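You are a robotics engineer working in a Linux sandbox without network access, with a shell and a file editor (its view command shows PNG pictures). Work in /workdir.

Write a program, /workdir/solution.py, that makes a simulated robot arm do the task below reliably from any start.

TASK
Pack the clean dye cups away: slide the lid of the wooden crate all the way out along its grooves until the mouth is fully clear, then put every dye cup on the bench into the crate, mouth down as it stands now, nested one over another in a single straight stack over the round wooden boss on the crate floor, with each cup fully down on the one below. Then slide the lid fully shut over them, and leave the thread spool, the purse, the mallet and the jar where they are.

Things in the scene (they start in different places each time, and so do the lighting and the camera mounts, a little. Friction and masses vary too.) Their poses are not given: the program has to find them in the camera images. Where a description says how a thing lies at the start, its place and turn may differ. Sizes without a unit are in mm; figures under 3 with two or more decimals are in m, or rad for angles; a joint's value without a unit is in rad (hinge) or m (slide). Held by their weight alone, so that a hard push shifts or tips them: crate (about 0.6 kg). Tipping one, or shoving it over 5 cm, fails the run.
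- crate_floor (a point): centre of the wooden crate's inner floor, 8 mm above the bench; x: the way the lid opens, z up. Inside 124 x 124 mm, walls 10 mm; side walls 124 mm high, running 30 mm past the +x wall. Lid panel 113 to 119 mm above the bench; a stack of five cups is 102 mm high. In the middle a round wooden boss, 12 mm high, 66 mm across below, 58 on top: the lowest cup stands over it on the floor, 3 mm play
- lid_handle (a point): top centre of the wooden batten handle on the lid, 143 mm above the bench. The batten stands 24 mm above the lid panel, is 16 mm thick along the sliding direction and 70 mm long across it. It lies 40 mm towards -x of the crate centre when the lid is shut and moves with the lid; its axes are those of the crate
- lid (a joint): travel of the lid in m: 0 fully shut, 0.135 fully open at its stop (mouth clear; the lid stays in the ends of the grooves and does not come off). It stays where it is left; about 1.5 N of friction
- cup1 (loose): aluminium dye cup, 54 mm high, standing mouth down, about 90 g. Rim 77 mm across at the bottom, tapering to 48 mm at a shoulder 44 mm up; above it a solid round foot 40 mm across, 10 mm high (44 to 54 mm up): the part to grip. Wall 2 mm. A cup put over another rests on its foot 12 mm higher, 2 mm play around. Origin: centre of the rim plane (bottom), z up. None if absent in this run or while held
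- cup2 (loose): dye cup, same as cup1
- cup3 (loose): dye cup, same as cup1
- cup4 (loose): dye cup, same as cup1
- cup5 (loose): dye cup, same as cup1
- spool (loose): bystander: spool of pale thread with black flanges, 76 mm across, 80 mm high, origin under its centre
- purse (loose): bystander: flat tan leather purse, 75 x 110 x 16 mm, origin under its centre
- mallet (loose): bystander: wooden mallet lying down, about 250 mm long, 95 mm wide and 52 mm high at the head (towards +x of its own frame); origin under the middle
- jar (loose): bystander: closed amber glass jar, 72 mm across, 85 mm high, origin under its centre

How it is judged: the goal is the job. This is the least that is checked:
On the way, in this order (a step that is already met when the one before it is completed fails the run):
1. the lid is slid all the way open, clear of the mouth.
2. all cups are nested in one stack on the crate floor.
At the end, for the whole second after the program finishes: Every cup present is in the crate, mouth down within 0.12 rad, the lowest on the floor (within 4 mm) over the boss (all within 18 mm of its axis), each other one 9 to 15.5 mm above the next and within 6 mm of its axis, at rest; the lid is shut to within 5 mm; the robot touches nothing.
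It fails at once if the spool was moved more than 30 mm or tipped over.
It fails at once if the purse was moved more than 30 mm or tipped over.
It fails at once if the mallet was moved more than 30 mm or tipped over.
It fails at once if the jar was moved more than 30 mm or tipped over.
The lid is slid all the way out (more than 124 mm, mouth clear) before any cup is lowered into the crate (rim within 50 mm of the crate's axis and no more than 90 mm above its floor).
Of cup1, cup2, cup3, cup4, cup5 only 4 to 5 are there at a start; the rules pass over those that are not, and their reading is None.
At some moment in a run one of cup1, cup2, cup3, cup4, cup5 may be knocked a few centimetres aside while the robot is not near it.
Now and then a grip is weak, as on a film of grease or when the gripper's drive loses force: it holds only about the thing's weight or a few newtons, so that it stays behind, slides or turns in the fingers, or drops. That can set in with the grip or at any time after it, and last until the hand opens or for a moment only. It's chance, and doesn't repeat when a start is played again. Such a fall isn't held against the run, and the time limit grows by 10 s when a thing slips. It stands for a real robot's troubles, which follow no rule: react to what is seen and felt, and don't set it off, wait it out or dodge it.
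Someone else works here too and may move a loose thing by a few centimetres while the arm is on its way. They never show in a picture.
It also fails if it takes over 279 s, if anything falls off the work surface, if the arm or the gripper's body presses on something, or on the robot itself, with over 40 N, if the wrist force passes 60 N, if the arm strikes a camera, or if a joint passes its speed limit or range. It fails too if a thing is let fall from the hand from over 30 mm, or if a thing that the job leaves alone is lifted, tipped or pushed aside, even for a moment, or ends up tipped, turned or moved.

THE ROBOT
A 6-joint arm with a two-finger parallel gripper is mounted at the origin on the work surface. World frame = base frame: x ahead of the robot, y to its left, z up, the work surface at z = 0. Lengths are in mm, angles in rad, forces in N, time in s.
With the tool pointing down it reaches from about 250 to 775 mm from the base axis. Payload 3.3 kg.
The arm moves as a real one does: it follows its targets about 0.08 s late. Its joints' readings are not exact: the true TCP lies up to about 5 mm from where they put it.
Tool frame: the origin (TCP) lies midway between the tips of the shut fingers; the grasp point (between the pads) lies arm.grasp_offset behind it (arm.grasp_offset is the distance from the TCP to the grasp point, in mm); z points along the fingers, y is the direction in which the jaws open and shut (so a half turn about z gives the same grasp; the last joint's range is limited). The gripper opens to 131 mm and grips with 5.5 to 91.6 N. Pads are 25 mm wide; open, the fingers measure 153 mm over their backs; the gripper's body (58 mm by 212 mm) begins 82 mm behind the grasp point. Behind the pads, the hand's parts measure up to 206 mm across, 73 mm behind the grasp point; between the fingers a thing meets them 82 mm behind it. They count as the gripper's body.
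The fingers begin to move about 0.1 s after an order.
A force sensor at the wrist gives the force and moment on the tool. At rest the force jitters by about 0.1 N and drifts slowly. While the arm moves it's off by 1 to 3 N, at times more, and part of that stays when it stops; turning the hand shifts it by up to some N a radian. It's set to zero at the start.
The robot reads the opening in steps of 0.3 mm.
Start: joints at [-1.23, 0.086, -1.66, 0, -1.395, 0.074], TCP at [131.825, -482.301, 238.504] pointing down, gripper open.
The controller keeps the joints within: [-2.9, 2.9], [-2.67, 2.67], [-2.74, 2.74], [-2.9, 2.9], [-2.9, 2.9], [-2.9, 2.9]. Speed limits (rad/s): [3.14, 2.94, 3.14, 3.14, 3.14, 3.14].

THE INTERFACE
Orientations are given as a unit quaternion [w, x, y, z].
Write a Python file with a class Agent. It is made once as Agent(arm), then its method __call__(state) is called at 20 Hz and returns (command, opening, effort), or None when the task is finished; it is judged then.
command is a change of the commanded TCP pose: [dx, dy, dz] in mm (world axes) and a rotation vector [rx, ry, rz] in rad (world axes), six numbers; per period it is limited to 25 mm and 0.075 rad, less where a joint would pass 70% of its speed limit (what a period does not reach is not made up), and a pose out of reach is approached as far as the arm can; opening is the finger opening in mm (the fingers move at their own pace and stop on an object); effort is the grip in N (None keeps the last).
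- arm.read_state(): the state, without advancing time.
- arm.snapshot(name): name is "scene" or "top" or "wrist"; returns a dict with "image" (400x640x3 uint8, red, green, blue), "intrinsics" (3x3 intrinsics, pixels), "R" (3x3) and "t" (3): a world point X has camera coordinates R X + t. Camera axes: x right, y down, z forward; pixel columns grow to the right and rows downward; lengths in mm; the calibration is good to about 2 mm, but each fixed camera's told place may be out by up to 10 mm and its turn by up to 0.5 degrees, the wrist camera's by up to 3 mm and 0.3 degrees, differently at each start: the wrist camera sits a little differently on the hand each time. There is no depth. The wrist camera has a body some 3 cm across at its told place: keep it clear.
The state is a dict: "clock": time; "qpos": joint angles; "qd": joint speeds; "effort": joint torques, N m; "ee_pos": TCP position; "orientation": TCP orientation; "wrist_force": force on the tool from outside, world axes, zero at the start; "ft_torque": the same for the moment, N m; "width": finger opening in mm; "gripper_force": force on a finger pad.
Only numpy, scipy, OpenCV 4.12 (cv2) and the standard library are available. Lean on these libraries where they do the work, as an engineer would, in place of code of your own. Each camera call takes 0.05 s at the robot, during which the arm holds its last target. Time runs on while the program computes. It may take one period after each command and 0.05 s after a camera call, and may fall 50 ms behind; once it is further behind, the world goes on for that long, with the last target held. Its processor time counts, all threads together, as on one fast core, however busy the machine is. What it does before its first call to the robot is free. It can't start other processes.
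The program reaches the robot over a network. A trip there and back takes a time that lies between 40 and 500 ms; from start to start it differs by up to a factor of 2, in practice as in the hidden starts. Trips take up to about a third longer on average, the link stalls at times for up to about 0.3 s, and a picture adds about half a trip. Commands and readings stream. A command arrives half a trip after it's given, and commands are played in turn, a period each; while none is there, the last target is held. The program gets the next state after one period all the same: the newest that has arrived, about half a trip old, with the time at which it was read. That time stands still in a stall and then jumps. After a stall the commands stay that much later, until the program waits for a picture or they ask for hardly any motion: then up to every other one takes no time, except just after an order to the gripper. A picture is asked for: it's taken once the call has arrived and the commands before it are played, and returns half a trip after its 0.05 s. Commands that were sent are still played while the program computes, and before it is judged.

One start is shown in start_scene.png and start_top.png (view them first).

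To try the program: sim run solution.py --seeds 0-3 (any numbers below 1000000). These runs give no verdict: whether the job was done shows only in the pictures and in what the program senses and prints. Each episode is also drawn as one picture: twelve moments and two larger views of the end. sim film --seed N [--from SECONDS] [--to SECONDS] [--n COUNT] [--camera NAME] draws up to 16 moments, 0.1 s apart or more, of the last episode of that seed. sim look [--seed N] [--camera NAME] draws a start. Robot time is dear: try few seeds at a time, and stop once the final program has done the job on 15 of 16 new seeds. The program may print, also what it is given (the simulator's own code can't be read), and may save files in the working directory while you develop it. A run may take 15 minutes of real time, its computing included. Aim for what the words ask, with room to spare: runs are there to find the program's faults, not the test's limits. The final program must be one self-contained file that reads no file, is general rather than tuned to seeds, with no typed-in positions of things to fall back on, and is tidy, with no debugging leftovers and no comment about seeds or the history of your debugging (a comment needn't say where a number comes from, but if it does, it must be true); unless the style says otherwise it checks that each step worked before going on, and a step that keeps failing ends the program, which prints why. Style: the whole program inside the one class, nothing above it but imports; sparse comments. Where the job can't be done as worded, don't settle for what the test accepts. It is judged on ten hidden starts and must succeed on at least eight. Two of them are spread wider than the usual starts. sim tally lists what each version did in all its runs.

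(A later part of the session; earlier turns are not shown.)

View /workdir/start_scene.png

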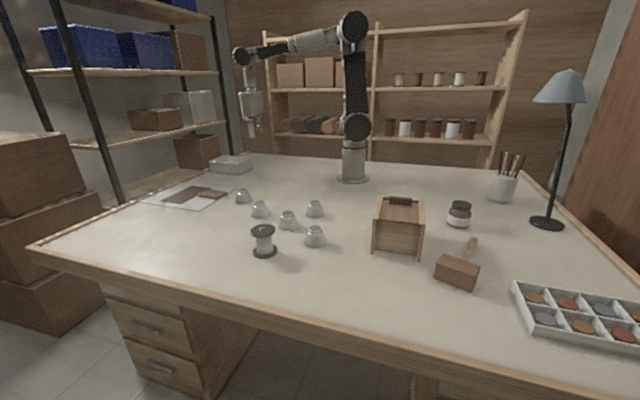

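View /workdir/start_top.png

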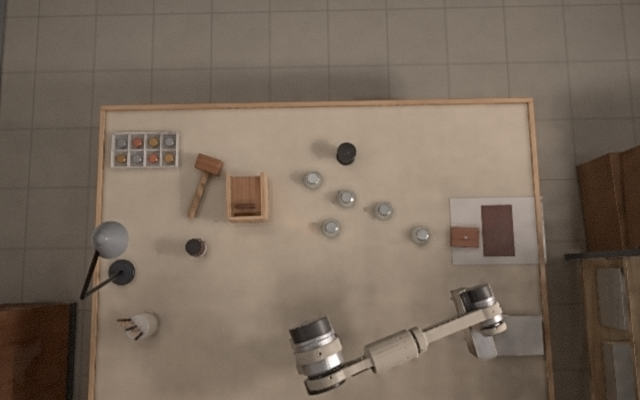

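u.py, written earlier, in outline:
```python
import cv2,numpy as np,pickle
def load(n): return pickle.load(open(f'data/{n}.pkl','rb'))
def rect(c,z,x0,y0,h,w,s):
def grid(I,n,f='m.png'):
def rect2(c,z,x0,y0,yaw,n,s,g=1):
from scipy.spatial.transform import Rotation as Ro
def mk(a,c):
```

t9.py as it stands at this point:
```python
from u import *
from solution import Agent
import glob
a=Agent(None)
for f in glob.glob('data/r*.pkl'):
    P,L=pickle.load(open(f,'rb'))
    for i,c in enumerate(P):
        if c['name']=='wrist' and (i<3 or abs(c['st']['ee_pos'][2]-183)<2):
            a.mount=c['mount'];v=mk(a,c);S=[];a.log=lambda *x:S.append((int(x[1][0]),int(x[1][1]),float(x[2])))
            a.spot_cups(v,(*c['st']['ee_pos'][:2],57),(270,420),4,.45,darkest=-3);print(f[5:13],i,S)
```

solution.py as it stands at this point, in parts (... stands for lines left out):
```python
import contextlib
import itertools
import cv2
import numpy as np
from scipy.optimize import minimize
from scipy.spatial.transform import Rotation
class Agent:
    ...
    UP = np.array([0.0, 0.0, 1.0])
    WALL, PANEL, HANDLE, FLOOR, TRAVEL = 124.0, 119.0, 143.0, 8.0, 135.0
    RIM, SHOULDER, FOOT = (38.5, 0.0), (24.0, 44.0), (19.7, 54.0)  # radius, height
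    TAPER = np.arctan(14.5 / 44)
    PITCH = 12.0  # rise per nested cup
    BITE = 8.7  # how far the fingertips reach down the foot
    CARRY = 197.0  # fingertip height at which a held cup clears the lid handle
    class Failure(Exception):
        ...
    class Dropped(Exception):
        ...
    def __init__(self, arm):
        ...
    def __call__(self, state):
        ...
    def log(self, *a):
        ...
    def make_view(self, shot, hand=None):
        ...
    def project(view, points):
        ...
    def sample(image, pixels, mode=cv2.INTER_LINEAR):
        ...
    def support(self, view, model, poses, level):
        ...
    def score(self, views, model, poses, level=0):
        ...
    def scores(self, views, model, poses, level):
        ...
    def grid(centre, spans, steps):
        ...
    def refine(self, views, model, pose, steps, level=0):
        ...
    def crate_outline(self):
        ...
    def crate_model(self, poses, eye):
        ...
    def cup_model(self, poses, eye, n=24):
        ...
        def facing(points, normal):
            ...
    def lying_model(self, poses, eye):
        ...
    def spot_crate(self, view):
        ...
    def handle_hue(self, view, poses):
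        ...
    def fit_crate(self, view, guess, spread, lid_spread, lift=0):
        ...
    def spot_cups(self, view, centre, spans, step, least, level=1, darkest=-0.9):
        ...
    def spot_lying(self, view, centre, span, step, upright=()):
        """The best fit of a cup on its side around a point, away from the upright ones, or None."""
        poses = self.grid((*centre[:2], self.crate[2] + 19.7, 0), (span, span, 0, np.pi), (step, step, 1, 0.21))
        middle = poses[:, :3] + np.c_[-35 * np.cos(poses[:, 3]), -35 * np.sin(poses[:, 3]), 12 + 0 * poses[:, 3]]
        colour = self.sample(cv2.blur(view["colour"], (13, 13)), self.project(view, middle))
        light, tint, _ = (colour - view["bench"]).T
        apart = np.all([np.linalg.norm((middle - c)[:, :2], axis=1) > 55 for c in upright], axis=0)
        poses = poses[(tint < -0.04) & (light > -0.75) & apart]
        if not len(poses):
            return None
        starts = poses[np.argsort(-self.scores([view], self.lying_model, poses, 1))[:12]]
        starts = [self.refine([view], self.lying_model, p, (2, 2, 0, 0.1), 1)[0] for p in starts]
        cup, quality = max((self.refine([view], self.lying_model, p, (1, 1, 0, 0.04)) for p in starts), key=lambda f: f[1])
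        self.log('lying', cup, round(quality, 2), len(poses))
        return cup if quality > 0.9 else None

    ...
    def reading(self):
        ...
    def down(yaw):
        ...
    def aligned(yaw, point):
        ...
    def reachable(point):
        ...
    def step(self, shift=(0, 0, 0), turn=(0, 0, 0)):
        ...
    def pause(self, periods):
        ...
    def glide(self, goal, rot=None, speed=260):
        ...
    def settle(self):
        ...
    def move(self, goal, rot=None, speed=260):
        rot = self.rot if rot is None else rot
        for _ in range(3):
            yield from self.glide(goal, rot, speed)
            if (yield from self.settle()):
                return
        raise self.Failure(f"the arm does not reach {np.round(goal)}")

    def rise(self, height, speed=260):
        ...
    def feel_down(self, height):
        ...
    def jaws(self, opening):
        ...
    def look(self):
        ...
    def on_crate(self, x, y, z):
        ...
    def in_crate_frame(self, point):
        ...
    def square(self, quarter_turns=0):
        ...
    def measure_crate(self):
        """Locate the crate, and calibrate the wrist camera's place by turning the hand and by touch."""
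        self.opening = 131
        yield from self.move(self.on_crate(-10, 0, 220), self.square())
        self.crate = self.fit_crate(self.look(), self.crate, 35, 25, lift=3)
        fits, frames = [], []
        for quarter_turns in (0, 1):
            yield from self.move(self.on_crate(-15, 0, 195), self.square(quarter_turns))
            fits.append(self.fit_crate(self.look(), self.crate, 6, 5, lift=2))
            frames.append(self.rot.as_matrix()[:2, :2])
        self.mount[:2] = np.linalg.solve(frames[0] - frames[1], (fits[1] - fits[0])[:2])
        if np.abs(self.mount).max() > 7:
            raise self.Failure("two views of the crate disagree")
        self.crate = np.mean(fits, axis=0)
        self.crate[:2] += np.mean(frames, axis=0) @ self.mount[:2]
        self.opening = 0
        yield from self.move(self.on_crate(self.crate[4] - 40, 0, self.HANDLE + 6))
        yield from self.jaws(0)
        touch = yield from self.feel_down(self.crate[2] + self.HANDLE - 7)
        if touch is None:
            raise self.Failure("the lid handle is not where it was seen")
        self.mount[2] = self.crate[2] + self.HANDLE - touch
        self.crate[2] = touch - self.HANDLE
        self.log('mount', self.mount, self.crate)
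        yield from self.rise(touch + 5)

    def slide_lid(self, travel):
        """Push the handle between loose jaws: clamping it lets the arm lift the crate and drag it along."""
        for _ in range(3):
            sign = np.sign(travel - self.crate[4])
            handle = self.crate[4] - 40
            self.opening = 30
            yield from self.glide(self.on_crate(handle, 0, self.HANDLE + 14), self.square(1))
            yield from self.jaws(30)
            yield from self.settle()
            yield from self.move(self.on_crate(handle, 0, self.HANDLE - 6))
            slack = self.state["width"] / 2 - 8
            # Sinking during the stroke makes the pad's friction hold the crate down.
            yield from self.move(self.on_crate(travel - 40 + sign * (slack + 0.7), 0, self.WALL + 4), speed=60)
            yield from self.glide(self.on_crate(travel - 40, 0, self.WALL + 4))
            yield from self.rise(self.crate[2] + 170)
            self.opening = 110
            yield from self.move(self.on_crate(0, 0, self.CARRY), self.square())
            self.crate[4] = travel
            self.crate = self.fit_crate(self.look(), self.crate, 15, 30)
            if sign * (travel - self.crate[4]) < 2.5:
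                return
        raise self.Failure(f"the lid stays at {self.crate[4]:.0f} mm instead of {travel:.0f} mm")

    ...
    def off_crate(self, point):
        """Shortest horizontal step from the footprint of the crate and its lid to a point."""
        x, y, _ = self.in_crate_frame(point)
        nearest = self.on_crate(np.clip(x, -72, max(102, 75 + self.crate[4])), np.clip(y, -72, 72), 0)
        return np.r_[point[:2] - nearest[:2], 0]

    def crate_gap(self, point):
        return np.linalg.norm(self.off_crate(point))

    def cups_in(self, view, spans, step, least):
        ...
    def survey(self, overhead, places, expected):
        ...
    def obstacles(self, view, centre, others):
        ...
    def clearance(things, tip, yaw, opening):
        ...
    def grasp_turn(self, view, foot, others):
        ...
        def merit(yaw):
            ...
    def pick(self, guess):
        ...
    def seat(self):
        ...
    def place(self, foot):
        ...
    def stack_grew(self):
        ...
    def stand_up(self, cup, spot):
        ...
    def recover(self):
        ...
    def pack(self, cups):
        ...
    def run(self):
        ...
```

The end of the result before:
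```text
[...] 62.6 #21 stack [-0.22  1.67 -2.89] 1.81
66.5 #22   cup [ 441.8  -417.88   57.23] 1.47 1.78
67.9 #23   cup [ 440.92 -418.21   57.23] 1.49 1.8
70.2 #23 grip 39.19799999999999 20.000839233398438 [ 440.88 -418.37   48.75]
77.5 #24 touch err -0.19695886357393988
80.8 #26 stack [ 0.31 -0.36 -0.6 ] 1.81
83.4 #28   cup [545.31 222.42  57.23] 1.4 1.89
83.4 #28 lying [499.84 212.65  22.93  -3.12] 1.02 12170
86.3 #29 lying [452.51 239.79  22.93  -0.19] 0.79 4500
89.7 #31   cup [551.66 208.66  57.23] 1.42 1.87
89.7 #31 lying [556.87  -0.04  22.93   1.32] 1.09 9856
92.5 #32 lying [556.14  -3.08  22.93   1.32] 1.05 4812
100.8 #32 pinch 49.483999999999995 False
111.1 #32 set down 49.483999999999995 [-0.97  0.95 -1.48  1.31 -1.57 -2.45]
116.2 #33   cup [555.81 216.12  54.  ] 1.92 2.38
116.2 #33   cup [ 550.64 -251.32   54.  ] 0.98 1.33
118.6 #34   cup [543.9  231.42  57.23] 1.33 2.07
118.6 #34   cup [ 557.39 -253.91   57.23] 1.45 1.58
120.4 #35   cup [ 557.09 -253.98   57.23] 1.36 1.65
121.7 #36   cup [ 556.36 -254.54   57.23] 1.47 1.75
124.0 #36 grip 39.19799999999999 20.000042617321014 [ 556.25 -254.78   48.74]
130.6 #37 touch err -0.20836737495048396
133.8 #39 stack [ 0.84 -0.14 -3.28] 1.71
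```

```bash
cd /workdir; sim film --seed 10 --from 100 --to 115 --n 16 --camera scene; python3 - <<'E'
s=open('solution.py').read()
def rep(a,b):
    global s
    assert s.count(a)==1,(a,s.count(a)); s=s.replace(a,b)
rep('''        x, y, _ = self.in_crate_frame(point)
        nearest = self.on_crate(np.clip(x, -72, max(102, 75 + self.crate[4])), np.clip(y, -72, 72), 0)
        return np.r_[point[:2] - nearest[:2], 0]
''','''        local = self.in_crate_frame(point)
        nearest = np.clip(local, (-72, -72, -np.inf), (max(102, 75 + self.crate[4]), 72, np.inf))
        return Rotation.from_euler("z", self.crate[3]).apply(local - nearest)
''')
rep('np.linalg.norm(self.off_crate(point))','np.linalg.norm(self.off_crate(point), axis=-1)')
rep('(light > -0.75) & apart]','(light > -0.75) & apart & (self.crate_gap(middle) > 12)]')
open('solution.py','w').write(s)
E
```

View /workdir/pics/part_0_10.png

```text
picture: /workdir/pics/part_1_10.png
```

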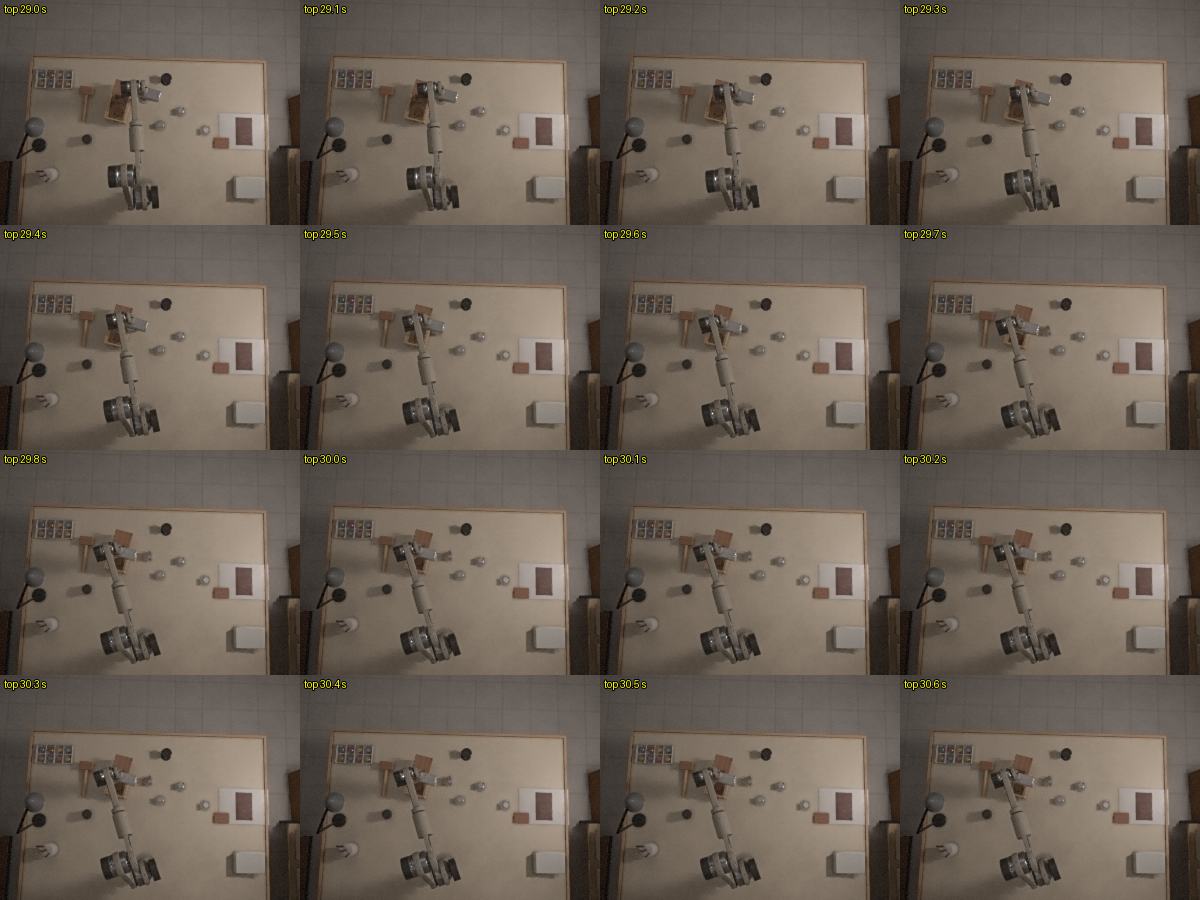

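View /workdir/pics/part_1_10.png

```bash
cd /workdir; cat solution.py
```

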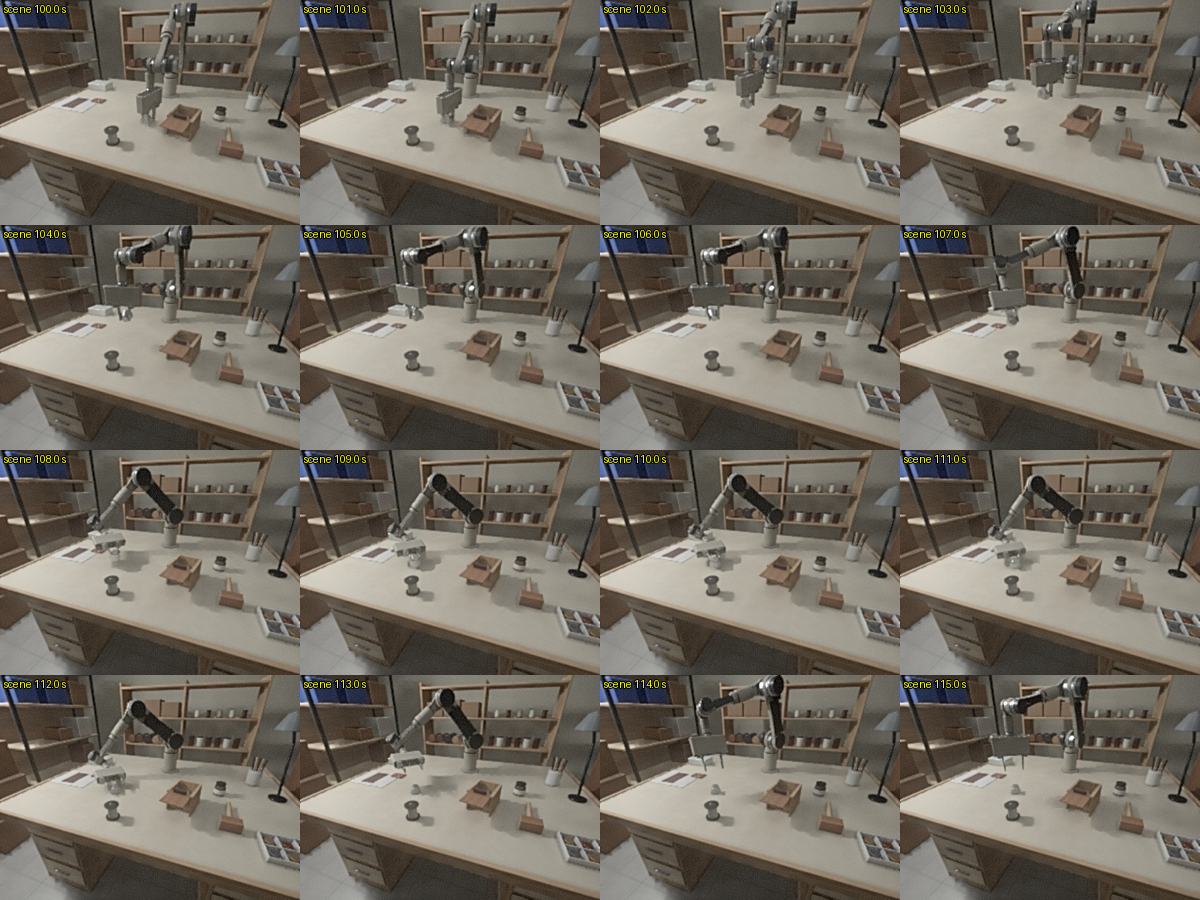

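```text
import contextlib
import itertools

import cv2
import numpy as np
from scipy.optimize import minimize
from scipy.spatial.transform import Rotation


class Agent:
    """Opens the crate, nests the cups over the boss and shuts the lid. The steps are generators of commands."""

    UP = np.array([0.0, 0.0, 1.0])
    WALL, PANEL, HANDLE, FLOOR, TRAVEL = 124.0, 119.0, 143.0, 8.0, 135.0
    RIM, SHOULDER, FOOT = (38.5, 0.0), (24.0, 44.0), (19.7, 54.0)  # radius, height
    TAPER = np.arctan(14.5 / 44)
    PITCH = 12.0  # rise per nested cup
    BITE = 8.7  # how far the fingertips reach down the foot
    CARRY = 197.0  # fingertip height at which a held cup clears the lid handle

    class Failure(Exception):
        pass

    class Dropped(Exception):
        pass

    def __init__(self, arm):
        cv2.setNumThreads(1)
        self.arm = arm
        self.outline = self.crate_outline()
        self.mount = np.zeros(3)  # measured error of the wrist camera's place, tool frame
        self.opening, self.effort = 131.0, 20.0
        self.holding = False
        self.job = self.state = self.pos = self.rot = self.crate = None
        self.packed = 0

    def __call__(self, state):
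        self.state = state
        if self.job is None:
            self.pos, self.rot = self.reading()
            self.job = self.run()
        try:
            return next(self.job), self.opening, self.effort
        except StopIteration:
            print("Done:", self.packed, "cups packed, lid shut.")
        except self.Failure as reason:
            print("Stopped:", reason)
        return None

    def log(self, *a):
        pass

    # ---------------------------------------------------------------- vision

    def make_view(self, shot, hand=None):
        """Camera model plus colour structure tensors, sharp and blurred; hand is (position, rotation, opening)."""
        R, eye = shot["R"], -shot["R"].T @ shot["t"]
        if hand:
            eye = eye + hand[1].apply(self.mount)
        log = np.log(shot["image"].astype(np.float32) + 12)
        r, g, b = cv2.split(log)
        colour = cv2.merge([(r + g + b) / 3, 2 * (r - b), 2 * (r - g)])
        view = {"KR": shot["intrinsics"] @ R, "eye": eye, "colour": colour, "edges": [],
                "bench": np.median(colour[:300:4, ::4], axis=(0, 1))}
        free = np.zeros(r.shape, np.uint8)
        free[2:-2, 2:-2] = 1
        if hand:
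            half = hand[2] / 2
            boxes = [((-24, 24), (-106, 106), (-100, -93))]
            for side in (-1, 1):
                boxes.append(((-13, 13), (side * half, side * (half + 9)), (-84, 0)))
                boxes.append(((-14, 14), (side * (half - 3), side * (half + 38)), (-93, -84)))
            hidden = np.zeros_like(free)
            for box in boxes:
                corners = self.project(view, hand[0] + hand[1].apply(list(itertools.product(*box))))
                cv2.fillConvexPoly(hidden, cv2.convexHull(corners.round().astype(np.int32)), 1)
            free[cv2.dilate(hidden, np.ones((9, 9), np.uint8)) > 0] = 0
        view["free"] = free
        for sigma in (0.7, 1.8):
            smooth = cv2.GaussianBlur(colour, (0, 0), sigma)
            gx, gy = (cv2.Sobel(smooth, cv2.CV_32F, dx, 1 - dx, scale=sigma * 12) for dx in (1, 0))
            tensor = [cv2.transform(p, np.ones((1, 3))) * free for p in (gx * gx, gx * gy, gy * gy)]
            view["edges"].append(cv2.merge(tensor + [free.astype(np.float32)]))
        return view

    @staticmethod
    def project(view, points):
        h = (points - view["eye"]) @ view["KR"].T
        return h[..., :2] / h[..., 2:]

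    @staticmethod
    def sample(image, pixels, mode=cv2.INTER_LINEAR):
        flat = pixels.reshape(-1, 2).astype(np.float32)
        rows = np.resize(flat, (len(flat) // 256 + 1, 256, 2))
        values = cv2.remap(image, rows, None, mode).reshape(rows.size // 2, -1)
        return values[:len(flat)].reshape(*pixels.shape[:-1], -1)

    def support(self, view, model, poses, level):
        """Evidence for an edge along each model point, and each point's weight, for many poses at once."""
        points, tangents, weight = model(np.atleast_2d(poses), view["eye"])
        pixels = self.project(view, points)
        d = self.project(view, points + tangents) - pixels
        tx, ty = np.moveaxis(d / (np.linalg.norm(d, axis=-1, keepdims=True) + 1e-9), -1, 0)
        mode = cv2.INTER_LINEAR if level else cv2.INTER_CUBIC
        xx, xy, yy, free = np.moveaxis(self.sample(view["edges"][level], pixels, mode), -1, 0)
        along = np.maximum(xx * tx * tx + 2 * xy * tx * ty + yy * ty * ty, 0)
        across = np.maximum(xx + yy - along, 0)
        return (np.log1p(across) - np.log1p(along)) / 2, weight * np.ones_like(free), free

    def score(self, views, model, poses, level=0):
        total = 0
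        for view in views:
            evidence, weight, _ = self.support(view, model, poses, level)
            total = total + (evidence * weight).sum(-1) / weight.sum(-1)
        return total / len(views)

    def scores(self, views, model, poses, level):
        return np.concatenate([self.score(views, model, poses[i:i + 1000], level) for i in range(0, len(poses), 1000)])

    @staticmethod
    def grid(centre, spans, steps):
        axes = [c + d * np.arange(-round(s / d), round(s / d) + 1) for c, s, d in zip(centre, spans, steps)]
        return np.stack(np.meshgrid(*axes, indexing="ij"), -1).reshape(-1, len(axes))

    def refine(self, views, model, pose, steps, level=0):
        """Climb to the nearest best fit, varying the pose entries that have a non-zero step."""
        basis = np.diag(steps)[np.nonzero(steps)[0]]
        n = len(basis)
        fit = minimize(lambda u: -self.score(views, model, pose + u @ basis, level)[0], np.zeros(n),
                       method="Nelder-Mead",
                       options={"initial_simplex": np.vstack([np.zeros(n), np.eye(n)]) - 1 / (n + 1),
                                "xatol": 0.05, "fatol": 1e-3, "maxfev": 300})
        return pose + fit.x @ basis, -fit.fun

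    def crate_outline(self):
        """Points on the edges seen from above: x, y, z, tangent, and whether they move with the lid."""
        lines = [((-72, -70), (-72, 70), self.WALL, 0, 14), ((-62, -54), (-62, 54), self.WALL, 0, 10),
                 ((75, -50), (75, 50), self.PANEL, 1, 16)]
        for s in (-1, 1):
            lines += [((-70, 72 * s), (100, 72 * s), self.WALL, 0, 16), ((-60, 56 * s), (100, 56 * s), self.WALL, 0, 16),
                      ((102, 57 * s), (102, 71 * s), self.WALL, 0, 5),
                      ((8 * s - 40, -33), (8 * s - 40, 33), self.HANDLE, 1, 10),
                      ((-47, 35 * s), (-33, 35 * s), self.HANDLE, 1, 4)]
        return np.array([[*p, z, *np.sign(np.subtract(b, a)), moves]
                         for a, b, z, moves, n in lines for p in np.linspace(a, b, n)]).T

    def crate_model(self, poses, eye):
        """Pose: x, y, bench height, yaw, lid travel."""
        x, y, z, tx, ty, moves = self.outline
        px, py, pz, yaw, lid = poses.T[..., None]
        turn = np.exp(1j * yaw)
        xy, t = px + 1j * py + turn * (x + moves * lid + 1j * y), turn * (tx + 1j * ty)
        return np.stack([xy.real, xy.imag, pz + z], -1), np.stack([t.real, t.imag, 0 * t.real], -1), 1.0

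    def cup_model(self, poses, eye, n=24):
        """Pose: centre of the foot's top face, then the rotation vector (x, y) that tilts the axis from upright."""
        frames = Rotation.from_rotvec(np.c_[poses[:, 3:], np.zeros(len(poses))]).as_matrix()
        ex, ey, axis = (frames[:, None, :, i] for i in range(3))
        angle = np.linspace(0, 2 * np.pi, n, endpoint=False)[:, None] + 0.1
        radial, tangent = np.cos(angle) * ex + np.sin(angle) * ey, np.cos(angle) * ey - np.sin(angle) * ex
        foot, shoulder, rim = (poses[:, None, :3] + r * radial + (h - self.FOOT[1]) * axis
                               for r, h in (self.FOOT, self.SHOULDER, self.RIM))

        def facing(points, normal):
            sight = eye - points
            return np.clip((sight * normal).sum(-1) / np.linalg.norm(sight, axis=-1) * 10 + 1, 0, 1)

        cone = 0.95 * radial + 0.31 * axis
        weight = [np.maximum(facing(foot, axis), facing(foot, radial)), 0.6 * facing(shoulder, cone),
                  np.maximum(facing(rim, cone), facing(rim, -axis))]
        return np.concatenate([foot, shoulder, rim], 1), np.tile(tangent, (1, 3, 1)), np.concatenate(weight, 1)

    def lying_model(self, poses, eye):
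        """A cup on its side, with the cone's two outlines. Pose: centre of the foot's top face, its heading."""
        heading = np.c_[np.cos(poses[:, 3]), np.sin(poses[:, 3]), np.zeros(len(poses))]
        tilt = (np.pi / 2 + self.TAPER) * np.cross(self.UP, heading)
        parts = [self.cup_model(np.c_[poses[:, :3], tilt[:, :2]], eye)]
        axis = np.cos(self.TAPER) * heading - np.sin(self.TAPER) * self.UP
        apex = poses[:, :3] + (self.RIM[0] / np.tan(self.TAPER) - self.FOOT[1]) * axis
        along = ((eye - apex) * axis).sum(1, keepdims=True)
        across = eye - apex - along * axis
        distance = np.linalg.norm(across, axis=1, keepdims=True)
        cos = np.clip(-np.tan(self.TAPER) * along / distance, -1, 1)
        for side in (-1, 1):
            radial = (cos * across + side * np.sqrt(1 - cos ** 2) * np.cross(axis, across)) / distance
            line = (np.tan(self.TAPER) * radial - axis)[:, None]
            points = apex[:, None] + np.linspace(76, 114, 10)[:, None] * line
            parts.append((points, line + 0 * points, np.ones(points.shape[:2])))
        return [np.concatenate(p, 1) for p in zip(*parts)]

    def spot_crate(self, view):
        """Rough crate pose from the overhead camera: the best outline among the reddish patches."""
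        cells = self.grid((400, 0, self.PANEL), (400, 800, 0), (8, 8, 1))
        red = self.sample(view["colour"], self.project(view, cells))[:, 1]
        red = cv2.blur(np.minimum(red - np.median(red), 0.6).reshape(101, 201), (15, 15))
        peaks = (red == cv2.dilate(red, np.ones((15, 15)))).ravel() & (np.hypot(*cells[:, :2].T) < 800)
        fits = []
        for x, y, _ in cells[peaks][np.argsort(-red.ravel()[peaks])[:3]]:
            poses = self.grid((x, y, 0, 0, 10), (30, 30, 0, np.pi, 0), (7.5, 7.5, 1, 0.13, 1))
            for best in poses[np.argsort(-self.scores([view], self.crate_model, poses, 0))[:3]]:
                fits.append(self.refine([view], self.crate_model, best, (4, 4, 0, 0.05, 8)))
        return max(fits, key=lambda f: f[1])

    def handle_hue(self, view, poses):
        """How far the colour where each pose puts the handle leans from orange wood to the handle's purple."""
        x, y = self.grid((-40, 0), (5, 24), (5, 8)).T
        px, py, pz, yaw, lid = poses.T[..., None]
        xy = px + 1j * py + np.exp(1j * yaw) * (x + lid + 1j * y)
        points = np.stack([xy.real, xy.imag, pz + self.HANDLE + 0 * x], -1)
        return self.sample(view["colour"], self.project(view, points)).mean(1) @ (0, -0.7, 1)

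    def fit_crate(self, view, guess, spread, lid_spread, lift=0):
        """Crate pose within `spread` mm of the guess; the bench height is fitted only if `lift` is given."""
        views = [view]
        poses = self.grid(guess, (spread, spread, 0, spread / 350, 0), (2.5, 2.5, 1, 0.03, 1))
        pose = poses[np.argmax(self.scores(views, self.crate_model, poses, 1))]
        pose, _ = self.refine(views, self.crate_model, pose, (2, 2, lift, 0.02, 0), 1)
        # The cross edges are easily mistaken for one another, so search crate and lid together along the grooves.
        along, lid = self.grid((0, 0), (min(spread, 15), lid_spread), (1, 1)).T
        poses = pose + np.outer(along, (np.cos(pose[3]), np.sin(pose[3]), 0, 0, 0)) + np.outer(lid, (0, 0, 0, 0, 1))
        pose = poses[np.argmax(self.scores(views, self.crate_model, poses, 0) + 4 * self.handle_hue(view, poses))]
        for _ in range(2):
            pose, quality = self.refine(views, self.crate_model, pose, (1, 1, lift, 0.01, min(lid_spread, 1)))
        self.log('crate', pose[:3], round(pose[3], 4), round(pose[4], 1), round(quality, 2))
        if quality < 0.6:
            raise self.Failure("the crate is not recognised in the wrist picture")
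        return pose

    def spot_cups(self, view, centre, spans, step, least, level=1, darkest=-0.9):
        """Separate upright cups around a point, as foot positions, that score at least `least`."""
        poses = self.grid((*centre, 0, 0), (*spans, 0, 0, 0), (step, step, 1, 1, 1))
        poses = poses[np.hypot(*poses[:, :2].T) < 830]
        colour = self.sample(cv2.blur(view["colour"], (5, 5)), self.project(view, poses[:, :3]))
        light, tint, _ = (colour - view["bench"]).T
        poses = poses[(tint < -0.06) & (light > darkest)]
        cups = []
        if len(poses):
            scores = self.scores([view], self.cup_model, poses, level)
            for _ in range(10):
                if scores.max() < least / 3:
                    break
                best = poses[np.argmax(scores)]
                scores[np.linalg.norm(poses - best, axis=1) < 45] = 0
                near = self.grid(best, (3, 3, 0, 0, 0), (1,) * 5)
                best = near[np.argmax(self.scores([view], self.cup_model, near, 0))]
                cup, quality = self.refine([view], self.cup_model, best, (1, 1, 0, 0, 0))
                foot_edge = self.support(view, self.cup_model, cup, 0)[0][0, :24].mean()
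                if min(quality, foot_edge) > least:
                    self.log('  cup', cup[:3], round(quality, 2), round(foot_edge, 2))
                    cups.append(cup[:3])
        return cups

    def spot_lying(self, view, centre, span, step, upright=()):
        """The best fit of a cup on its side around a point, away from the upright ones, or None."""
        poses = self.grid((*centre[:2], self.crate[2] + 19.7, 0), (span, span, 0, np.pi), (step, step, 1, 0.21))
        middle = poses[:, :3] + np.c_[-35 * np.cos(poses[:, 3]), -35 * np.sin(poses[:, 3]), 12 + 0 * poses[:, 3]]
        colour = self.sample(cv2.blur(view["colour"], (13, 13)), self.project(view, middle))
        light, tint, _ = (colour - view["bench"]).T
        apart = np.all([np.linalg.norm((middle - c)[:, :2], axis=1) > 55 for c in upright], axis=0)
        poses = poses[(tint < -0.04) & (light > -0.75) & apart & (self.crate_gap(middle) > 12)]
        if not len(poses):
            return None
        starts = poses[np.argsort(-self.scores([view], self.lying_model, poses, 1))[:12]]
        starts = [self.refine([view], self.lying_model, p, (2, 2, 0, 0.1), 1)[0] for p in starts]
        cup, quality = max((self.refine([view], self.lying_model, p, (1, 1, 0, 0.04)) for p in starts), key=lambda f: f[1])
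        self.log('lying', cup, round(quality, 2), len(poses))
        return cup if quality > 0.9 else None

    # ---------------------------------------------------------------- motion

    def reading(self):
< truncated lines 272-419 >
...ALL + 4), speed=60)
            yield from self.glide(self.on_crate(travel - 40, 0, self.WALL + 4))
            yield from self.rise(self.crate[2] + 170)
            self.opening = 110
            yield from self.move(self.on_crate(0, 0, self.CARRY), self.square())
            self.crate[4] = travel
            self.crate = self.fit_crate(self.look(), self.crate, 15, 30)
            if sign * (travel - self.crate[4]) < 2.5:
                return
        raise self.Failure(f"the lid stays at {self.crate[4]:.0f} mm instead of {travel:.0f} mm")

    # ---------------------------------------------------------------- cups

    def off_crate(self, point):
        """Shortest horizontal step from the footprint of the crate and its lid to a point."""
        local = self.in_crate_frame(point)
        nearest = np.clip(local, (-72, -72, -np.inf), (max(102, 75 + self.crate[4]), 72, np.inf))
        return Rotation.from_euler("z", self.crate[3]).apply(local - nearest)

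    def crate_gap(self, point):
        return np.linalg.norm(self.off_crate(point), axis=-1)

    def cups_in(self, view, spans, step, least):
        """Foot positions of the upright cups on the bench below the hand."""
        cups = self.spot_cups(view, (*self.pos[:2], self.crate[2] + self.FOOT[1]), spans, step, least)
        return [cup for cup in cups if self.crate_gap(cup) > 1]

    def survey(self, overhead, places, expected):
        """Check the given places and whatever looks like a cup from overhead with the wrist camera.

        Returns the upright cups and, if there are fewer than expected, any cup seen lying on its side."""
        lean = self.state["qpos"][1]
        outward = np.r_[self.pos[:2] / np.hypot(*self.pos[:2]), 0]
        joints = [250 * self.UP, 392 * np.sin(lean) * outward + (250 + 392 * np.cos(lean)) * self.UP,
                  self.pos + 320 * self.UP, self.pos + 100 * self.UP]
        arm = self.project(overhead, np.concatenate([np.linspace(a, b, 15) for a, b in zip(joints, joints[1:])]))
        todo = places + [c for c in self.spot_cups(overhead, (510, 0, self.FOOT[1]), (310, 620), 4, 0.7, 0, -0.5)
                         if np.linalg.norm(arm - self.project(overhead, c), axis=1).min() > 30 and self.crate_gap(c) > 1]
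        if not todo:
            return [], None
        cups, aim = [], np.median(todo, axis=0)
        anchor = places[0] if places else aim
        extra = [anchor + offset for offset in ((0, 0, 0), (0, -150, 0), (0, 150, 0), (-120, 0, 0), (120, 0, 0))]
        self.opening = 131
        yield from self.rise(self.CARRY)
        while True:
            yield from self.move(self.reachable((aim[0], min(aim[1], 400), 350)), self.down(0))
            view = self.look()
            for cup in self.cups_in(view, (270, 420), 4, 0.8):
                if all(np.linalg.norm(cup - c) > 60 for c in cups):
                    cups.append(cup)
            seen = cv2.erode(view["free"], np.ones((51, 51), np.uint8), borderValue=0)
            todo = [p for p in todo if not self.sample(seen, self.project(view, p), cv2.INTER_NEAREST)[0]
                    and all(np.linalg.norm((p - c)[:2]) > 45 for c in cups + [aim])]
            if todo:
                aim = todo[0]
            elif len(cups) >= expected or not extra:
                return cups, None
            else:
                lying = self.spot_lying(view, anchor, 240, 5, cups) if places else None
                if lying is not None:
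                    return cups, lying
                aim = extra.pop(0)

    def obstacles(self, view, centre, others):
        """Rows of x, y, radius, height for the crate, the other cups and tall dark things (spool, jar)."""
        edge, lid = np.linspace(-1, 1, 9), self.crate[4]
        things = [(*self.on_crate(15 + 87 * e, 72 * s, 0)[:2], 0, self.WALL) for e in edge for s in (-1, 1)]
        things += [(*self.on_crate(-72, 72 * e, 0)[:2], 0, self.WALL) for e in edge]
        things += [(*self.on_crate(lid + 75 * e, 62 * s, 0)[:2], 0, self.PANEL) for e in edge for s in (-1, 1)]
        things += [(*self.on_crate(lid - 40, 30 * e, 0)[:2], 10, self.HANDLE) for e in edge]
        things += [(*cup[:2], 26, self.FOOT[1]) for cup in others]
        cells = self.grid((*centre[:2], 80), (110, 110, 0), (5, 5, 1))
        cells = cells[np.linalg.norm((cells - centre)[:, :2], axis=1) > 32]
        dark = (view["colour"][..., 0] < view["bench"][0] - 0.75) * view["free"]
        dark = cv2.morphologyEx(dark, cv2.MORPH_OPEN, np.ones((11, 11), np.uint8))
        things += [(x, y, 3, 85) for x, y, _ in cells[self.sample(dark, self.project(view, cells))[:, 0] > 0]]
        return np.array(things)

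    @staticmethod
    def clearance(things, tip, yaw, opening):
        """Smallest gap between the things and the fingers, their carriages or the body of a downward hand."""
        x, y, radius, top = things.T
        local = (x - tip[0] + 1j * (y - tip[1])) * np.exp(-1j * yaw)
        gaps = []
        for half_x, half_y, above in ((13, opening / 2 + 13, 0), (16, opening / 2 + 40, 84), (29, 106, 93)):
            gap = np.hypot(np.maximum(abs(local.real) - half_x, 0), np.maximum(abs(local.imag) - half_y, 0)) - radius
            gaps.append(np.where(top > tip[2] + above - 8, gap, np.inf).min())
        return min(gaps)

    def grasp_turn(self, view, foot, others):
        """The hand's turn for a cup: clear of its neighbours, the camera not over the crate, otherwise square."""
        things, square = self.obstacles(view, foot, others), self.aligned(self.crate[3], self.crate)
        camera = self.rot.inv().apply(view["eye"] - self.pos)

        def merit(yaw):
            blind = self.crate_gap(foot + self.down(yaw).apply(camera)) < 5
            return min(self.clearance(things, foot - 12 * self.UP, yaw, 60), 20) - 3 * abs(yaw - square) - 4 * blind

        yaws = square + np.radians(np.arange(-90, 91, 15))
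        return self.down(max(yaws[abs(yaws - np.arctan2(foot[1], foot[0])) < 2.5], key=merit))

    def pick(self, guess):
        """Grip the cup nearest to the guess by its foot. Returns where it stood, or None if there is none."""
        bite = self.BITE
        self.opening = 100
        yield from self.rise(self.CARRY)
        yield from self.move(self.reachable((*guess[:2], self.crate[2] + 180)), self.square())
        for _ in range(4):
            view = self.look()
            cups = self.cups_in(view, (150, 150), 3, 0.7)
            if not cups:
                return None
            guess, *others = sorted(cups, key=lambda c: np.linalg.norm((c - guess)[:2]))
            self.opening = 60
            rot = self.grasp_turn(view, guess, others)
            if (rot * self.rot.inv()).magnitude() > 0.05 or np.linalg.norm((guess - self.pos)[:2]) > 15:
                yield from self.glide(np.r_[guess[:2], self.crate[2] + 160], rot)
            yield from self.move(guess + 8 * self.UP, rot)
            for foot in self.cups_in(self.look(), (8, 8), 2, 0.6)[:1]:
                yield from self.move(foot + 3 * self.UP)
                if (yield from self.feel_down(foot[2] - bite)) is None:
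                    width = yield from self.jaws(0)
                    self.log('grip', width, self.state["gripper_force"], self.state["ee_pos"])
                    if 38 < width < 42.5:
                        self.holding = True
                        return foot
                    bite += -2 if width > 40 else 2
                    yield from self.jaws(60)
            yield from self.rise(self.crate[2] + 180)
            self.opening = 100
            yield from self.settle()
        raise self.Failure("a cup cannot be gripped")

    def seat(self):
        """Height of the next cup's foot once it is fully down."""
        return self.FLOOR + self.FOOT[1] + self.PITCH * self.packed

    def place(self, foot):
        """Carry the gripped cup to the crate and lower it until it is felt to rest on the stack."""
        pos, rot = self.reading()
        held = rot.inv().apply(foot - pos) * (1, 0, 1)
        gap = self.crate_gap(foot)
        if gap < 45:
            yield from self.glide(self.pos + 3 * self.UP + self.off_crate(foot) * (45 / gap - 1), speed=50)
        yield from self.rise(self.crate[2] + self.CARRY, 200)
        yield from self.move(self.on_crate(0, 0, self.CARRY), self.square(), 380)
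        self.crate = self.fit_crate(self.look(), self.crate, 8, 0)
        goal = self.on_crate(0, 0, self.seat()) - self.rot.apply(held)
        yield from self.move(goal + 11 * self.UP, speed=130)
        touch = yield from self.feel_down(goal[2] - 6)
        self.log('touch err', None if touch is None else touch - goal[2])
        self.holding = False
        yield from self.jaws(56)

    def stack_grew(self):
        """Triangulate the top cup from two pictures, each registered on the crate's walls."""
        yield from self.rise(self.crate[2] + 170)
        self.opening, views = 110, []
        for shift in ((0, 0, 0), (-30, -np.copysign(120, self.crate[1]), 0)):
            yield from self.move(self.on_crate(0, 0, 185) + shift, self.square())
            view = self.look()
            seen = self.fit_crate(view, self.crate, 3 if views else 15, 0)
            if not views:
                self.crate = seen
            view["eye"] += self.crate[:3] - seen[:3]
            views.append(view)
        poses = self.grid((*self.on_crate(0, 0, self.seat() - 4), 0, 0), (8, 8, 14, 0, 0), (1.5, 1.5, 2, 1, 1))
        best = poses[np.argmax(self.scores(views, self.cup_model, poses, 0))]
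        fit, quality = self.refine(views, self.cup_model, best, (1, 1, 2, 0, 0))
        x, y, z = self.in_crate_frame(fit)
        self.log('stack', np.array([x, y, z - self.seat()]), round(quality, 2))
        return quality > 0.9 and -7 < z - self.seat() < 5 and np.hypot(x, y) < 9

    def stand_up(self, cup, spot):
        """Pinch a lying cup by its cone, swing it nearly upright over a free spot and let it settle there."""
        azimuth = np.arctan2(cup[1], cup[0])
        self.opening = 110
        yield from self.move(self.reachable((*cup[:2], self.crate[2] + 180)), self.down(azimuth))
        view = self.look()
        cup = self.spot_lying(view, cup, 60, 3)
        if cup is None:
            return
        # The camera has to end up on top; where the wrist cannot turn that far, the cup is first only turned round.
        turn = np.angle(np.exp(1j * (cup[3] - azimuth)))
        reverse = abs(turn) > 2.5
        yaw = azimuth + turn - reverse * np.copysign(np.pi, turn)
        tip = np.r_[cup[:2] - 3 * np.array([np.cos(cup[3]), np.sin(cup[3])]), self.crate[2] + 10]
        if self.clearance(self.obstacles(view, tip, []), tip, yaw, 72) < 3:
            raise self.Failure("a fallen cup lies where the hand cannot get at it")
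        self.opening = 72
        yield from self.glide(tip + 160 * self.UP, self.down(yaw))
        yield from self.move(tip + 45 * self.UP)
        if (yield from self.feel_down(tip[2])) is None and (yield from self.jaws(0)) > 38:
            self.holding = True
            self.log('pinch', self.state["width"], reverse)
            azimuth = np.arctan2(spot[1], spot[0])
            heading = azimuth + np.copysign(1.2, np.arctan2(self.crate[1], self.crate[0]) - azimuth)
            yield from self.rise(self.crate[2] + 170, 150)
            yield from self.glide(np.r_[spot[:2], self.pos[2]], self.down(azimuth))
            if reverse:
                yield from self.glide(self.pos, self.down(2 * azimuth - heading))
            else:
                yield from self.glide(self.pos, self.down(heading))
                swing = Rotation.from_rotvec(1.4 * np.array([np.sin(heading), -np.cos(heading), 0]))
                for part in (0.5, 1):
                    yield from self.glide(self.pos - 25 * self.UP, swing ** part * self.down(heading))
            yield from self.move(np.r_[spot[:2], self.crate[2] + (45 if reverse else 75)], speed=100)
            yield from self.feel_down(self.crate[2] + (6 if reverse else 42))
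            self.log('set down', self.state["width"], self.state["qpos"])
            self.holding = False
        yield from self.jaws(100 if self.opening == 0 else 72)

    def recover(self):
        """Bring the empty hand back up and pointing down, by way of small turns."""
        yield from self.settle()
        yield from self.rise(self.crate[2] + 170)
        across = self.rot.apply((0, 1, 0))
        yield from self.glide(self.pos, self.down(np.arctan2(across[0], -across[1])))
        yield from self.move(self.pos, self.down(np.arctan2(self.pos[1], self.pos[0])))

    def pack(self, cups):
        total, places = max(len(cups), 4), []
        free_spot = min(cups, key=lambda c: np.linalg.norm(c - np.mean(cups, axis=0)))
        for _ in range(14):
            if self.packed == 5:
                return
            if not cups:
                overhead = self.make_view(self.arm.snapshot("top"))
                cups, lying = yield from self.survey(overhead, places, total - self.packed)
                total = max(total, self.packed + len(cups))
                if self.packed == total:
                    return
                if lying is None and self.packed + len(cups) < total:
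                    raise self.Failure("a cup is neither seated on the stack nor to be found on the bench")
                places = [] if lying is None else [lying[:3]]
                if not cups:
                    with contextlib.suppress(self.Dropped):
                        yield from self.stand_up(lying, free_spot)
                    yield from self.recover()
                    places.insert(0, np.r_[self.pos[:2], self.FOOT[1]])
                    continue
            foot = yield from self.pick(min(cups, key=self.crate_gap))
            if foot is None:
                cups, places = [], places + cups
                continue
            cups.pop(np.argmin([np.linalg.norm(c - foot) for c in cups]))
            with contextlib.suppress(self.Dropped):
                yield from self.place(foot)
            last = np.r_[self.pos[:2], foot[2]]
            if self.crate_gap(last) < 100 and (yield from self.stack_grew()):
                self.packed += 1
            else:
                print("A cup did not reach the stack; looking for it.")
                yield from self.settle()
                cups, places = [], [last] + places + cups
        raise self.Failure(f"only {self.packed} cups are packed after many tries")

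    def run(self):
        overhead = self.make_view(self.arm.snapshot("top"))
        self.crate, quality = self.spot_crate(overhead)
        if quality < 0.8:
            raise self.Failure("no crate in the overhead picture")
        cups, _ = yield from self.survey(overhead, [], 4)
        if not cups:
            raise self.Failure("no cups on the bench")
        yield from self.measure_crate()
        yield from self.slide_lid(self.TRAVEL)
        yield from self.pack(cups)
        yield from self.slide_lid(0)
```

```bash
cd /workdir; cp solution.py with_log.py; python3 - <<'E'
import re
s=open('solution.py').read()
def rep(a,b):
    global s
    assert s.count(a)==1,(a,s.count(a)); s=s.replace(a,b)
rep('''    def log(self, *a):
        pass

''','')
s=re.sub(r"^ *self\.log\(.*\n","",s,flags=re.M)
rep('''        log = np.log(shot["image"].astype(np.float32) + 12)
        r, g, b = cv2.split(log)
''','''        r, g, b = cv2.split(np.log(shot["image"].astype(np.float32) + 12))
''')
rep('''        view = {"KR": shot["intrinsics"] @ R, "eye": eye, "colour": colour, "edges": [],
                "bench": np.median(colour[:300:4, ::4], axis=(0, 1))}
''','''        scene = colour[:300:4, ::4]
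        bench = np.median(scene[..., 0]), np.percentile(scene[..., 1], 65 if hand else 50), 0
        view = {"KR": shot["intrinsics"] @ R, "eye": eye, "colour": colour, "bench": bench, "edges": []}
''')
rep('cv2.merge(tensor + [free.astype(np.float32)])','cv2.merge(tensor)')
rep('xx, xy, yy, free =','xx, xy, yy =')
rep('weight * np.ones_like(free), free','weight * np.ones_like(xx)')
rep('evidence, weight, _ =','evidence, weight =')
rep('''        self.crate = self.fit_crate(self.look(), self.crate, 35, 25, lift=3)
''','''        self.crate = self.fit_crate(self.look(), self.crate, 35, 40, lift=3)
''')
rep('self.HANDLE + 6))','self.HANDLE + 10))')
rep('self.HANDLE - 7)\n        if touch','self.HANDLE - 8)\n        if touch')
rep('yield from self.rise(touch + 5)','yield from self.rise(touch + 8)')
rep('''        for _ in range(3):
            sign = np.sign(travel - self.crate[4])
''','''        start, sign = self.crate[:2].copy(), np.sign(travel - self.crate[4])
        for _ in range(3):
''')
rep('''< 2.5:
                return
''','''< 2.5:
                print(f"Lid at {self.crate[4]:.1f} mm; the crate moved {np.linalg.norm(self.crate[:2] - start):.1f} mm.")
                return
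''')
rep('''        self.opening = 131
        yield from self.rise(self.CARRY)
        while True:''','''        yield from self.rise(self.CARRY)
        self.opening = 131
        while True:''')
rep('''            for cup in self.cups_in(view, (270, 420), 4, 0.8):
                if all(np.linalg.norm(cup - c) > 60 for c in cups):
                    cups.append(cup)
            seen = cv2.erode(view["free"], np.ones((51, 51), np.uint8), borderValue=0)
            todo = [p for p in todo if not self.sample(seen, self.project(view, p), cv2.INTER_NEAREST)[0]
                    and all(np.linalg.norm((p - c)[:2]) > 45 for c in cups + [aim])]
''','''            found = self.cups_in(view, (300, 420), 4, 0.8)
            cups = found + self.unseen(view, cups, found)
            todo = self.unseen(view, todo, cups + [aim])
''')
rep('''    def survey(''','''    def unseen(self, view, points, known):
        """The points that are neither near a known one nor in plain view."""
        clear = cv2.erode(view["free"], np.ones((51, 51), np.uint8), borderValue=0)
        return [p for p in points if all(np.linalg.norm((p - c)[:2]) > 60 for c in known)
                and (not self.sample(clear, self.project(view, p), cv2.INTER_NEAREST)[0]
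                     or np.linalg.norm((p - self.pos)[:2]) > 300 or self.crate_gap(p) < 90)]

    def survey(''')
rep('''        touch = yield from self.feel_down(goal[2] - 6)
''','''        touch = yield from self.feel_down(goal[2] - 6)
        print("No contact felt." if touch is None else f"Contact {touch - goal[2]:+.1f} mm from the seat height.")
''')
rep('''        return quality > 0.9 and -7 < z - self.seat() < 5 and np.hypot(x, y) < 9
''','''        if quality < 0.9 or not -7 < z - self.seat() < 5 or np.hypot(x, y) > 9:
            return False
        print(f"Cup {self.packed + 1} seen {z - self.seat():+.1f} mm from its seat, {np.hypot(x, y):.1f} mm off the axis.")
        self.packed += 1
        return True
''')
rep('"""Triangulate the top cup from two pictures, each registered on the crate\'s walls."""','"""Count a new cup if two pictures, each registered on the crate\'s walls, show it on its seat."""')
s=s.replace('stack_grew','count_cup')
rep('''            if self.crate_gap(last) < 100 and (yield from self.count_cup()):
                self.packed += 1
            else:
''','''            if self.crate_gap(last) > 100 or not (yield from self.count_cup()):
''')
rep('[last] + places + cups','[last, foot] + places + cups')
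rep('total = max(total, self.packed + len(cups))','total = min(max(total, self.packed + len(cups)), 5)')
rep('''                    raise self.Failure("a cup is neither seated on the stack nor to be found on the bench")
''','''                    if (yield from self.count_cup()):
                        continue
                    raise self.Failure("a cup is neither seated on the stack nor to be found on the bench")
''')
rep('total, places = max(len(cups), 4), []','total, places = min(max(len(cups), 4), 5), []')
rep('''        self.opening, self.effort = 131.0, 20.0
''','''        self.opening = 131.0
''')
rep('self.opening, self.effort','self.opening, self.EFFORT')
rep('''    CARRY =''','''    EFFORT = 20.0
    CARRY =''')
rep('''        self.opening = 100
        yield from self.rise(self.CARRY)
''','''        yield from self.rise(self.CARRY)
        self.opening = 100
''')
open('solution.py','w').write(s)
E
cat > t12.py <<'E'
from u import *
from solution import Agent
import with_log,glob
a=Agent(None);b=with_log.Agent(None);n=0
for f in glob.glob('data/r*.pkl'):
    P,L=pickle.load(open(f,'rb'))
    for i,c in enumerate(P):
        p=c['st']['ee_pos']
        if c['name']=='wrist' and (p[1]<40 or p[2]>300):
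            a.mount=b.mount=c['mount'];g=lambda a:a.spot_cups(mk(a,c),(*p[:2],57),(300,420),4,.8)
            A,B=g(a),g(b);n+=1
            if len(A)!=len(B) or any(x[0]>760 for x in A): print(f,i,A,B)
print(n)
E
python3 t12.py; awk 'length>125' solution.py; sed -n '/- motion/,/- cups/p' solution.py
sed 's/reverse = abs(turn) > 2.5/reverse = abs(turn) > 2.5 or not hasattr(self, "once"); self.once = 1/' solution.py > tmp.py; (cat tmp.py wrap.txt; sed "s/PLAN/[(0,155),(0,900)]/" drop.txt) > devd.py; sim run devd.py --seeds 10
```

```text
158
    # ---------------------------------------------------------------- motion

    def reading(self):
        return np.array(self.state["ee_pos"], float), Rotation.from_quat(np.roll(self.state["orientation"], -1))

    @staticmethod
    def down(yaw):
        return Rotation.from_euler("xz", (np.pi, yaw))

    @staticmethod
    def aligned(yaw, point):
        """The yaw or its half turn, whichever leaves the last joint nearer mid-range."""
        azimuth = np.arctan2(point[1], point[0])
        return azimuth + (yaw - azimuth + np.pi / 2) % np.pi - np.pi / 2

    @staticmethod
    def reachable(point):
        limit = np.sqrt(835 ** 2 - (point[2] + 70) ** 2)
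        radius = np.hypot(*point[:2])
        return np.r_[np.multiply(point[:2], np.clip(radius, 290, limit) / radius), point[2]]

    def step(self, shift=(0, 0, 0), turn=(0, 0, 0)):
        self.pos, self.rot = self.pos + shift, Rotation.from_rotvec(turn) * self.rot
        yield np.r_[shift, turn].astype(float)
        if self.holding and self.state["width"] < 33:
            self.holding = False
            raise self.Dropped

    def pause(self, periods):
        for _ in range(periods):
            yield from self.step()

    def glide(self, goal, rot=None, speed=260):
        shift = goal - self.pos
        turn = np.zeros(3) if rot is None else (rot * self.rot.inv()).as_rotvec()
        length = np.linalg.norm(shift)
        seconds = max(1.5 * length / speed, np.sqrt(6 * length / (4 * speed)), 1.5 * np.linalg.norm(turn) / 1.25)
        u = np.linspace(0, 1, int(seconds * 20) + 3)
        for share in np.diff(u * u * (3 - 2 * u)):
            yield from self.step(shift * share, turn * share)

    def settle(self):
        """Wait until the arm reports rest at its target; False if it comes to rest somewhere else."""
        yield from self.pause(2)
        start = self.state["clock"]
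        while self.state["clock"] - start < 2:
            pos, rot = self.reading()
            if (np.linalg.norm(pos - self.pos) < 2 and (rot * self.rot.inv()).magnitude() < 0.01
                    and np.abs(self.state["qd"]).max() < 0.02):
                return True
            yield from self.step()
        self.pos, self.rot = self.reading()
        return False

    def move(self, goal, rot=None, speed=260):
        rot = self.rot if rot is None else rot
        for _ in range(3):
            yield from self.glide(goal, rot, speed)
            if (yield from self.settle()):
                return
        raise self.Failure(f"the arm does not reach {np.round(goal)}")

    def rise(self, height, speed=260):
        if self.pos[2] < height - 1:
            yield from self.glide(np.r_[self.pos[:2], height], speed=speed)

    def feel_down(self, height):
        """Go down to a height, never far ahead of the readings. Returns the height of any contact, eased off."""
        rest, start = self.state["wrist_force"][2], self.state["clock"]
        while self.state["clock"] - start < 12:
            z = self.state["ee_pos"][2]
            if self.state["wrist_force"][2] - rest > 5:
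                yield from self.pause(2)
                z = self.state["ee_pos"][2]
                yield from self.glide(np.r_[self.pos[:2], z + 0.8])
                return z
            if self.pos[2] < height + 0.01 and z < height + 1.2:
                return None
            yield from self.step((0, 0, np.clip(max(height, z - 3) - self.pos[2], -0.7, 0)))
        raise self.Failure("the arm does not follow downwards")

    def jaws(self, opening):
        """Order an opening and wait until the fingers reach it or stop on something."""
        self.opening, start, widths = opening, self.state["clock"], []
        while self.state["clock"] - start < 3:
            yield from self.step()
            width = self.state["width"]
            widths.append(width)
            stalled = opening < width and self.state["gripper_force"] > 3 and np.ptp(widths[-4:]) < 0.4
            if abs(width - opening) < 1.5 or (stalled and len(widths) > 4):
                break
        return self.state["width"]

    def look(self):
        shot = self.arm.snapshot("wrist")
        self.state = self.arm.read_state()
        return self.make_view(shot, (*self.reading(), self.state["width"]))

    # ---------------------------------------------------------------- crate and lid

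    def on_crate(self, x, y, z):
        return self.crate[:3] + Rotation.from_euler("z", self.crate[3]).apply((x, y, z))

    def in_crate_frame(self, point):
        return Rotation.from_euler("z", -self.crate[3]).apply(point[..., :3] - self.crate[:3])

    def square(self, quarter_turns=0):
        return self.down(self.aligned(self.crate[3] + quarter_turns * np.pi / 2, self.crate))

    def measure_crate(self):
        """Locate the crate, and calibrate the wrist camera's place by turning the hand and by touch."""
        self.opening = 131
        yield from self.move(self.on_crate(-10, 0, 220), self.square())
        self.crate = self.fit_crate(self.look(), self.crate, 35, 40, lift=3)
        fits, frames = [], []
        for quarter_turns in (0, 1):
            yield from self.move(self.on_crate(-15, 0, 195), self.square(quarter_turns))
            fits.append(self.fit_crate(self.look(), self.crate, 6, 5, lift=2))
            frames.append(self.rot.as_matrix()[:2, :2])
        self.mount[:2] = np.linalg.solve(frames[0] - frames[1], (fits[1] - fits[0])[:2])
        if np.abs(self.mount).max() > 7:
            raise self.Failure("two views of the crate disagree")
        self.crate = np.mean(fits, axis=0)
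        self.crate[:2] += np.mean(frames, axis=0) @ self.mount[:2]
        self.opening = 0
        yield from self.move(self.on_crate(self.crate[4] - 40, 0, self.HANDLE + 10))
        yield from self.jaws(0)
        touch = yield from self.feel_down(self.crate[2] + self.HANDLE - 8)
        if touch is None:
            raise self.Failure("the lid handle is not where it was seen")
        self.mount[2] = self.crate[2] + self.HANDLE - touch
        self.crate[2] = touch - self.HANDLE
        yield from self.rise(touch + 8)

    def slide_lid(self, travel):
        """Push the handle between loose jaws: clamping it lets the arm lift the crate and drag it along."""
        start, sign = self.crate[:2].copy(), np.sign(travel - self.crate[4])
        for _ in range(3):
            handle = self.crate[4] - 40
            self.opening = 30
            yield from self.glide(self.on_crate(handle, 0, self.HANDLE + 14), self.square(1))
            yield from self.jaws(30)
            yield from self.settle()
            yield from self.move(self.on_crate(handle, 0, self.HANDLE - 6))
            slack = self.state["width"] / 2 - 8
            # Sinking during the stroke makes the pad's friction hold the crate down.
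            yield from self.move(self.on_crate(travel - 40 + sign * (slack + 0.7), 0, self.WALL + 4), speed=60)
            yield from self.glide(self.on_crate(travel - 40, 0, self.WALL + 4))
            yield from self.rise(self.crate[2] + 170)
            self.opening = 110
            yield from self.move(self.on_crate(0, 0, self.CARRY), self.square())
            self.crate[4] = travel
            self.crate = self.fit_crate(self.look(), self.crate, 15, 30)
            if sign * (travel - self.crate[4]) < 2.5:
                print(f"Lid at {self.crate[4]:.1f} mm; the crate moved {np.linalg.norm(self.crate[:2] - start):.1f} mm.")
                return
        raise self.Failure(f"the lid stays at {self.crate[4]:.0f} mm instead of {travel:.0f} mm")

    # ---------------------------------------------------------------- cups
seed 10: ran (222.08 s, 23.71 s of it while the program computed)
  peaks (forces smoothed over 0.04 s; joint_speed as a share of its limit): {'wrist_N': 18.13, 'joint_speed': 0.49}; upsets: ['cup2 knocked at 14.0 s']
  printed:
    r551_212
    Lid at 135.4 mm; the crate moved 0.5 mm.
    A cup did not reach the stack; looking for it.
    A cup did not reach the stack; looking for it.
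    Contact -1.8 mm from the seat height.
    Cup 1 seen -4.7 mm from its seat, 1.2 mm off the axis.
    Contact -0.3 mm from the seat height.
    Cup 2 seen -2.3 mm from its seat, 0.5 mm off the axis.
    Contact -0.2 mm from the seat height.
    Cup 3 seen -1.5 mm from its seat, 0.9 mm off the axis.
    Contact -0.2 mm from the seat height.
    Cup 4 seen +1.0 mm from its seat, 1.8 mm off the axis.
    Lid at 1.4 mm; the crate moved 1.4 mm.
    Done: 4 cups packed, lid shut.
seed 10 drawn, picture: /workdir/pics/film_23_10.png
1 run
```

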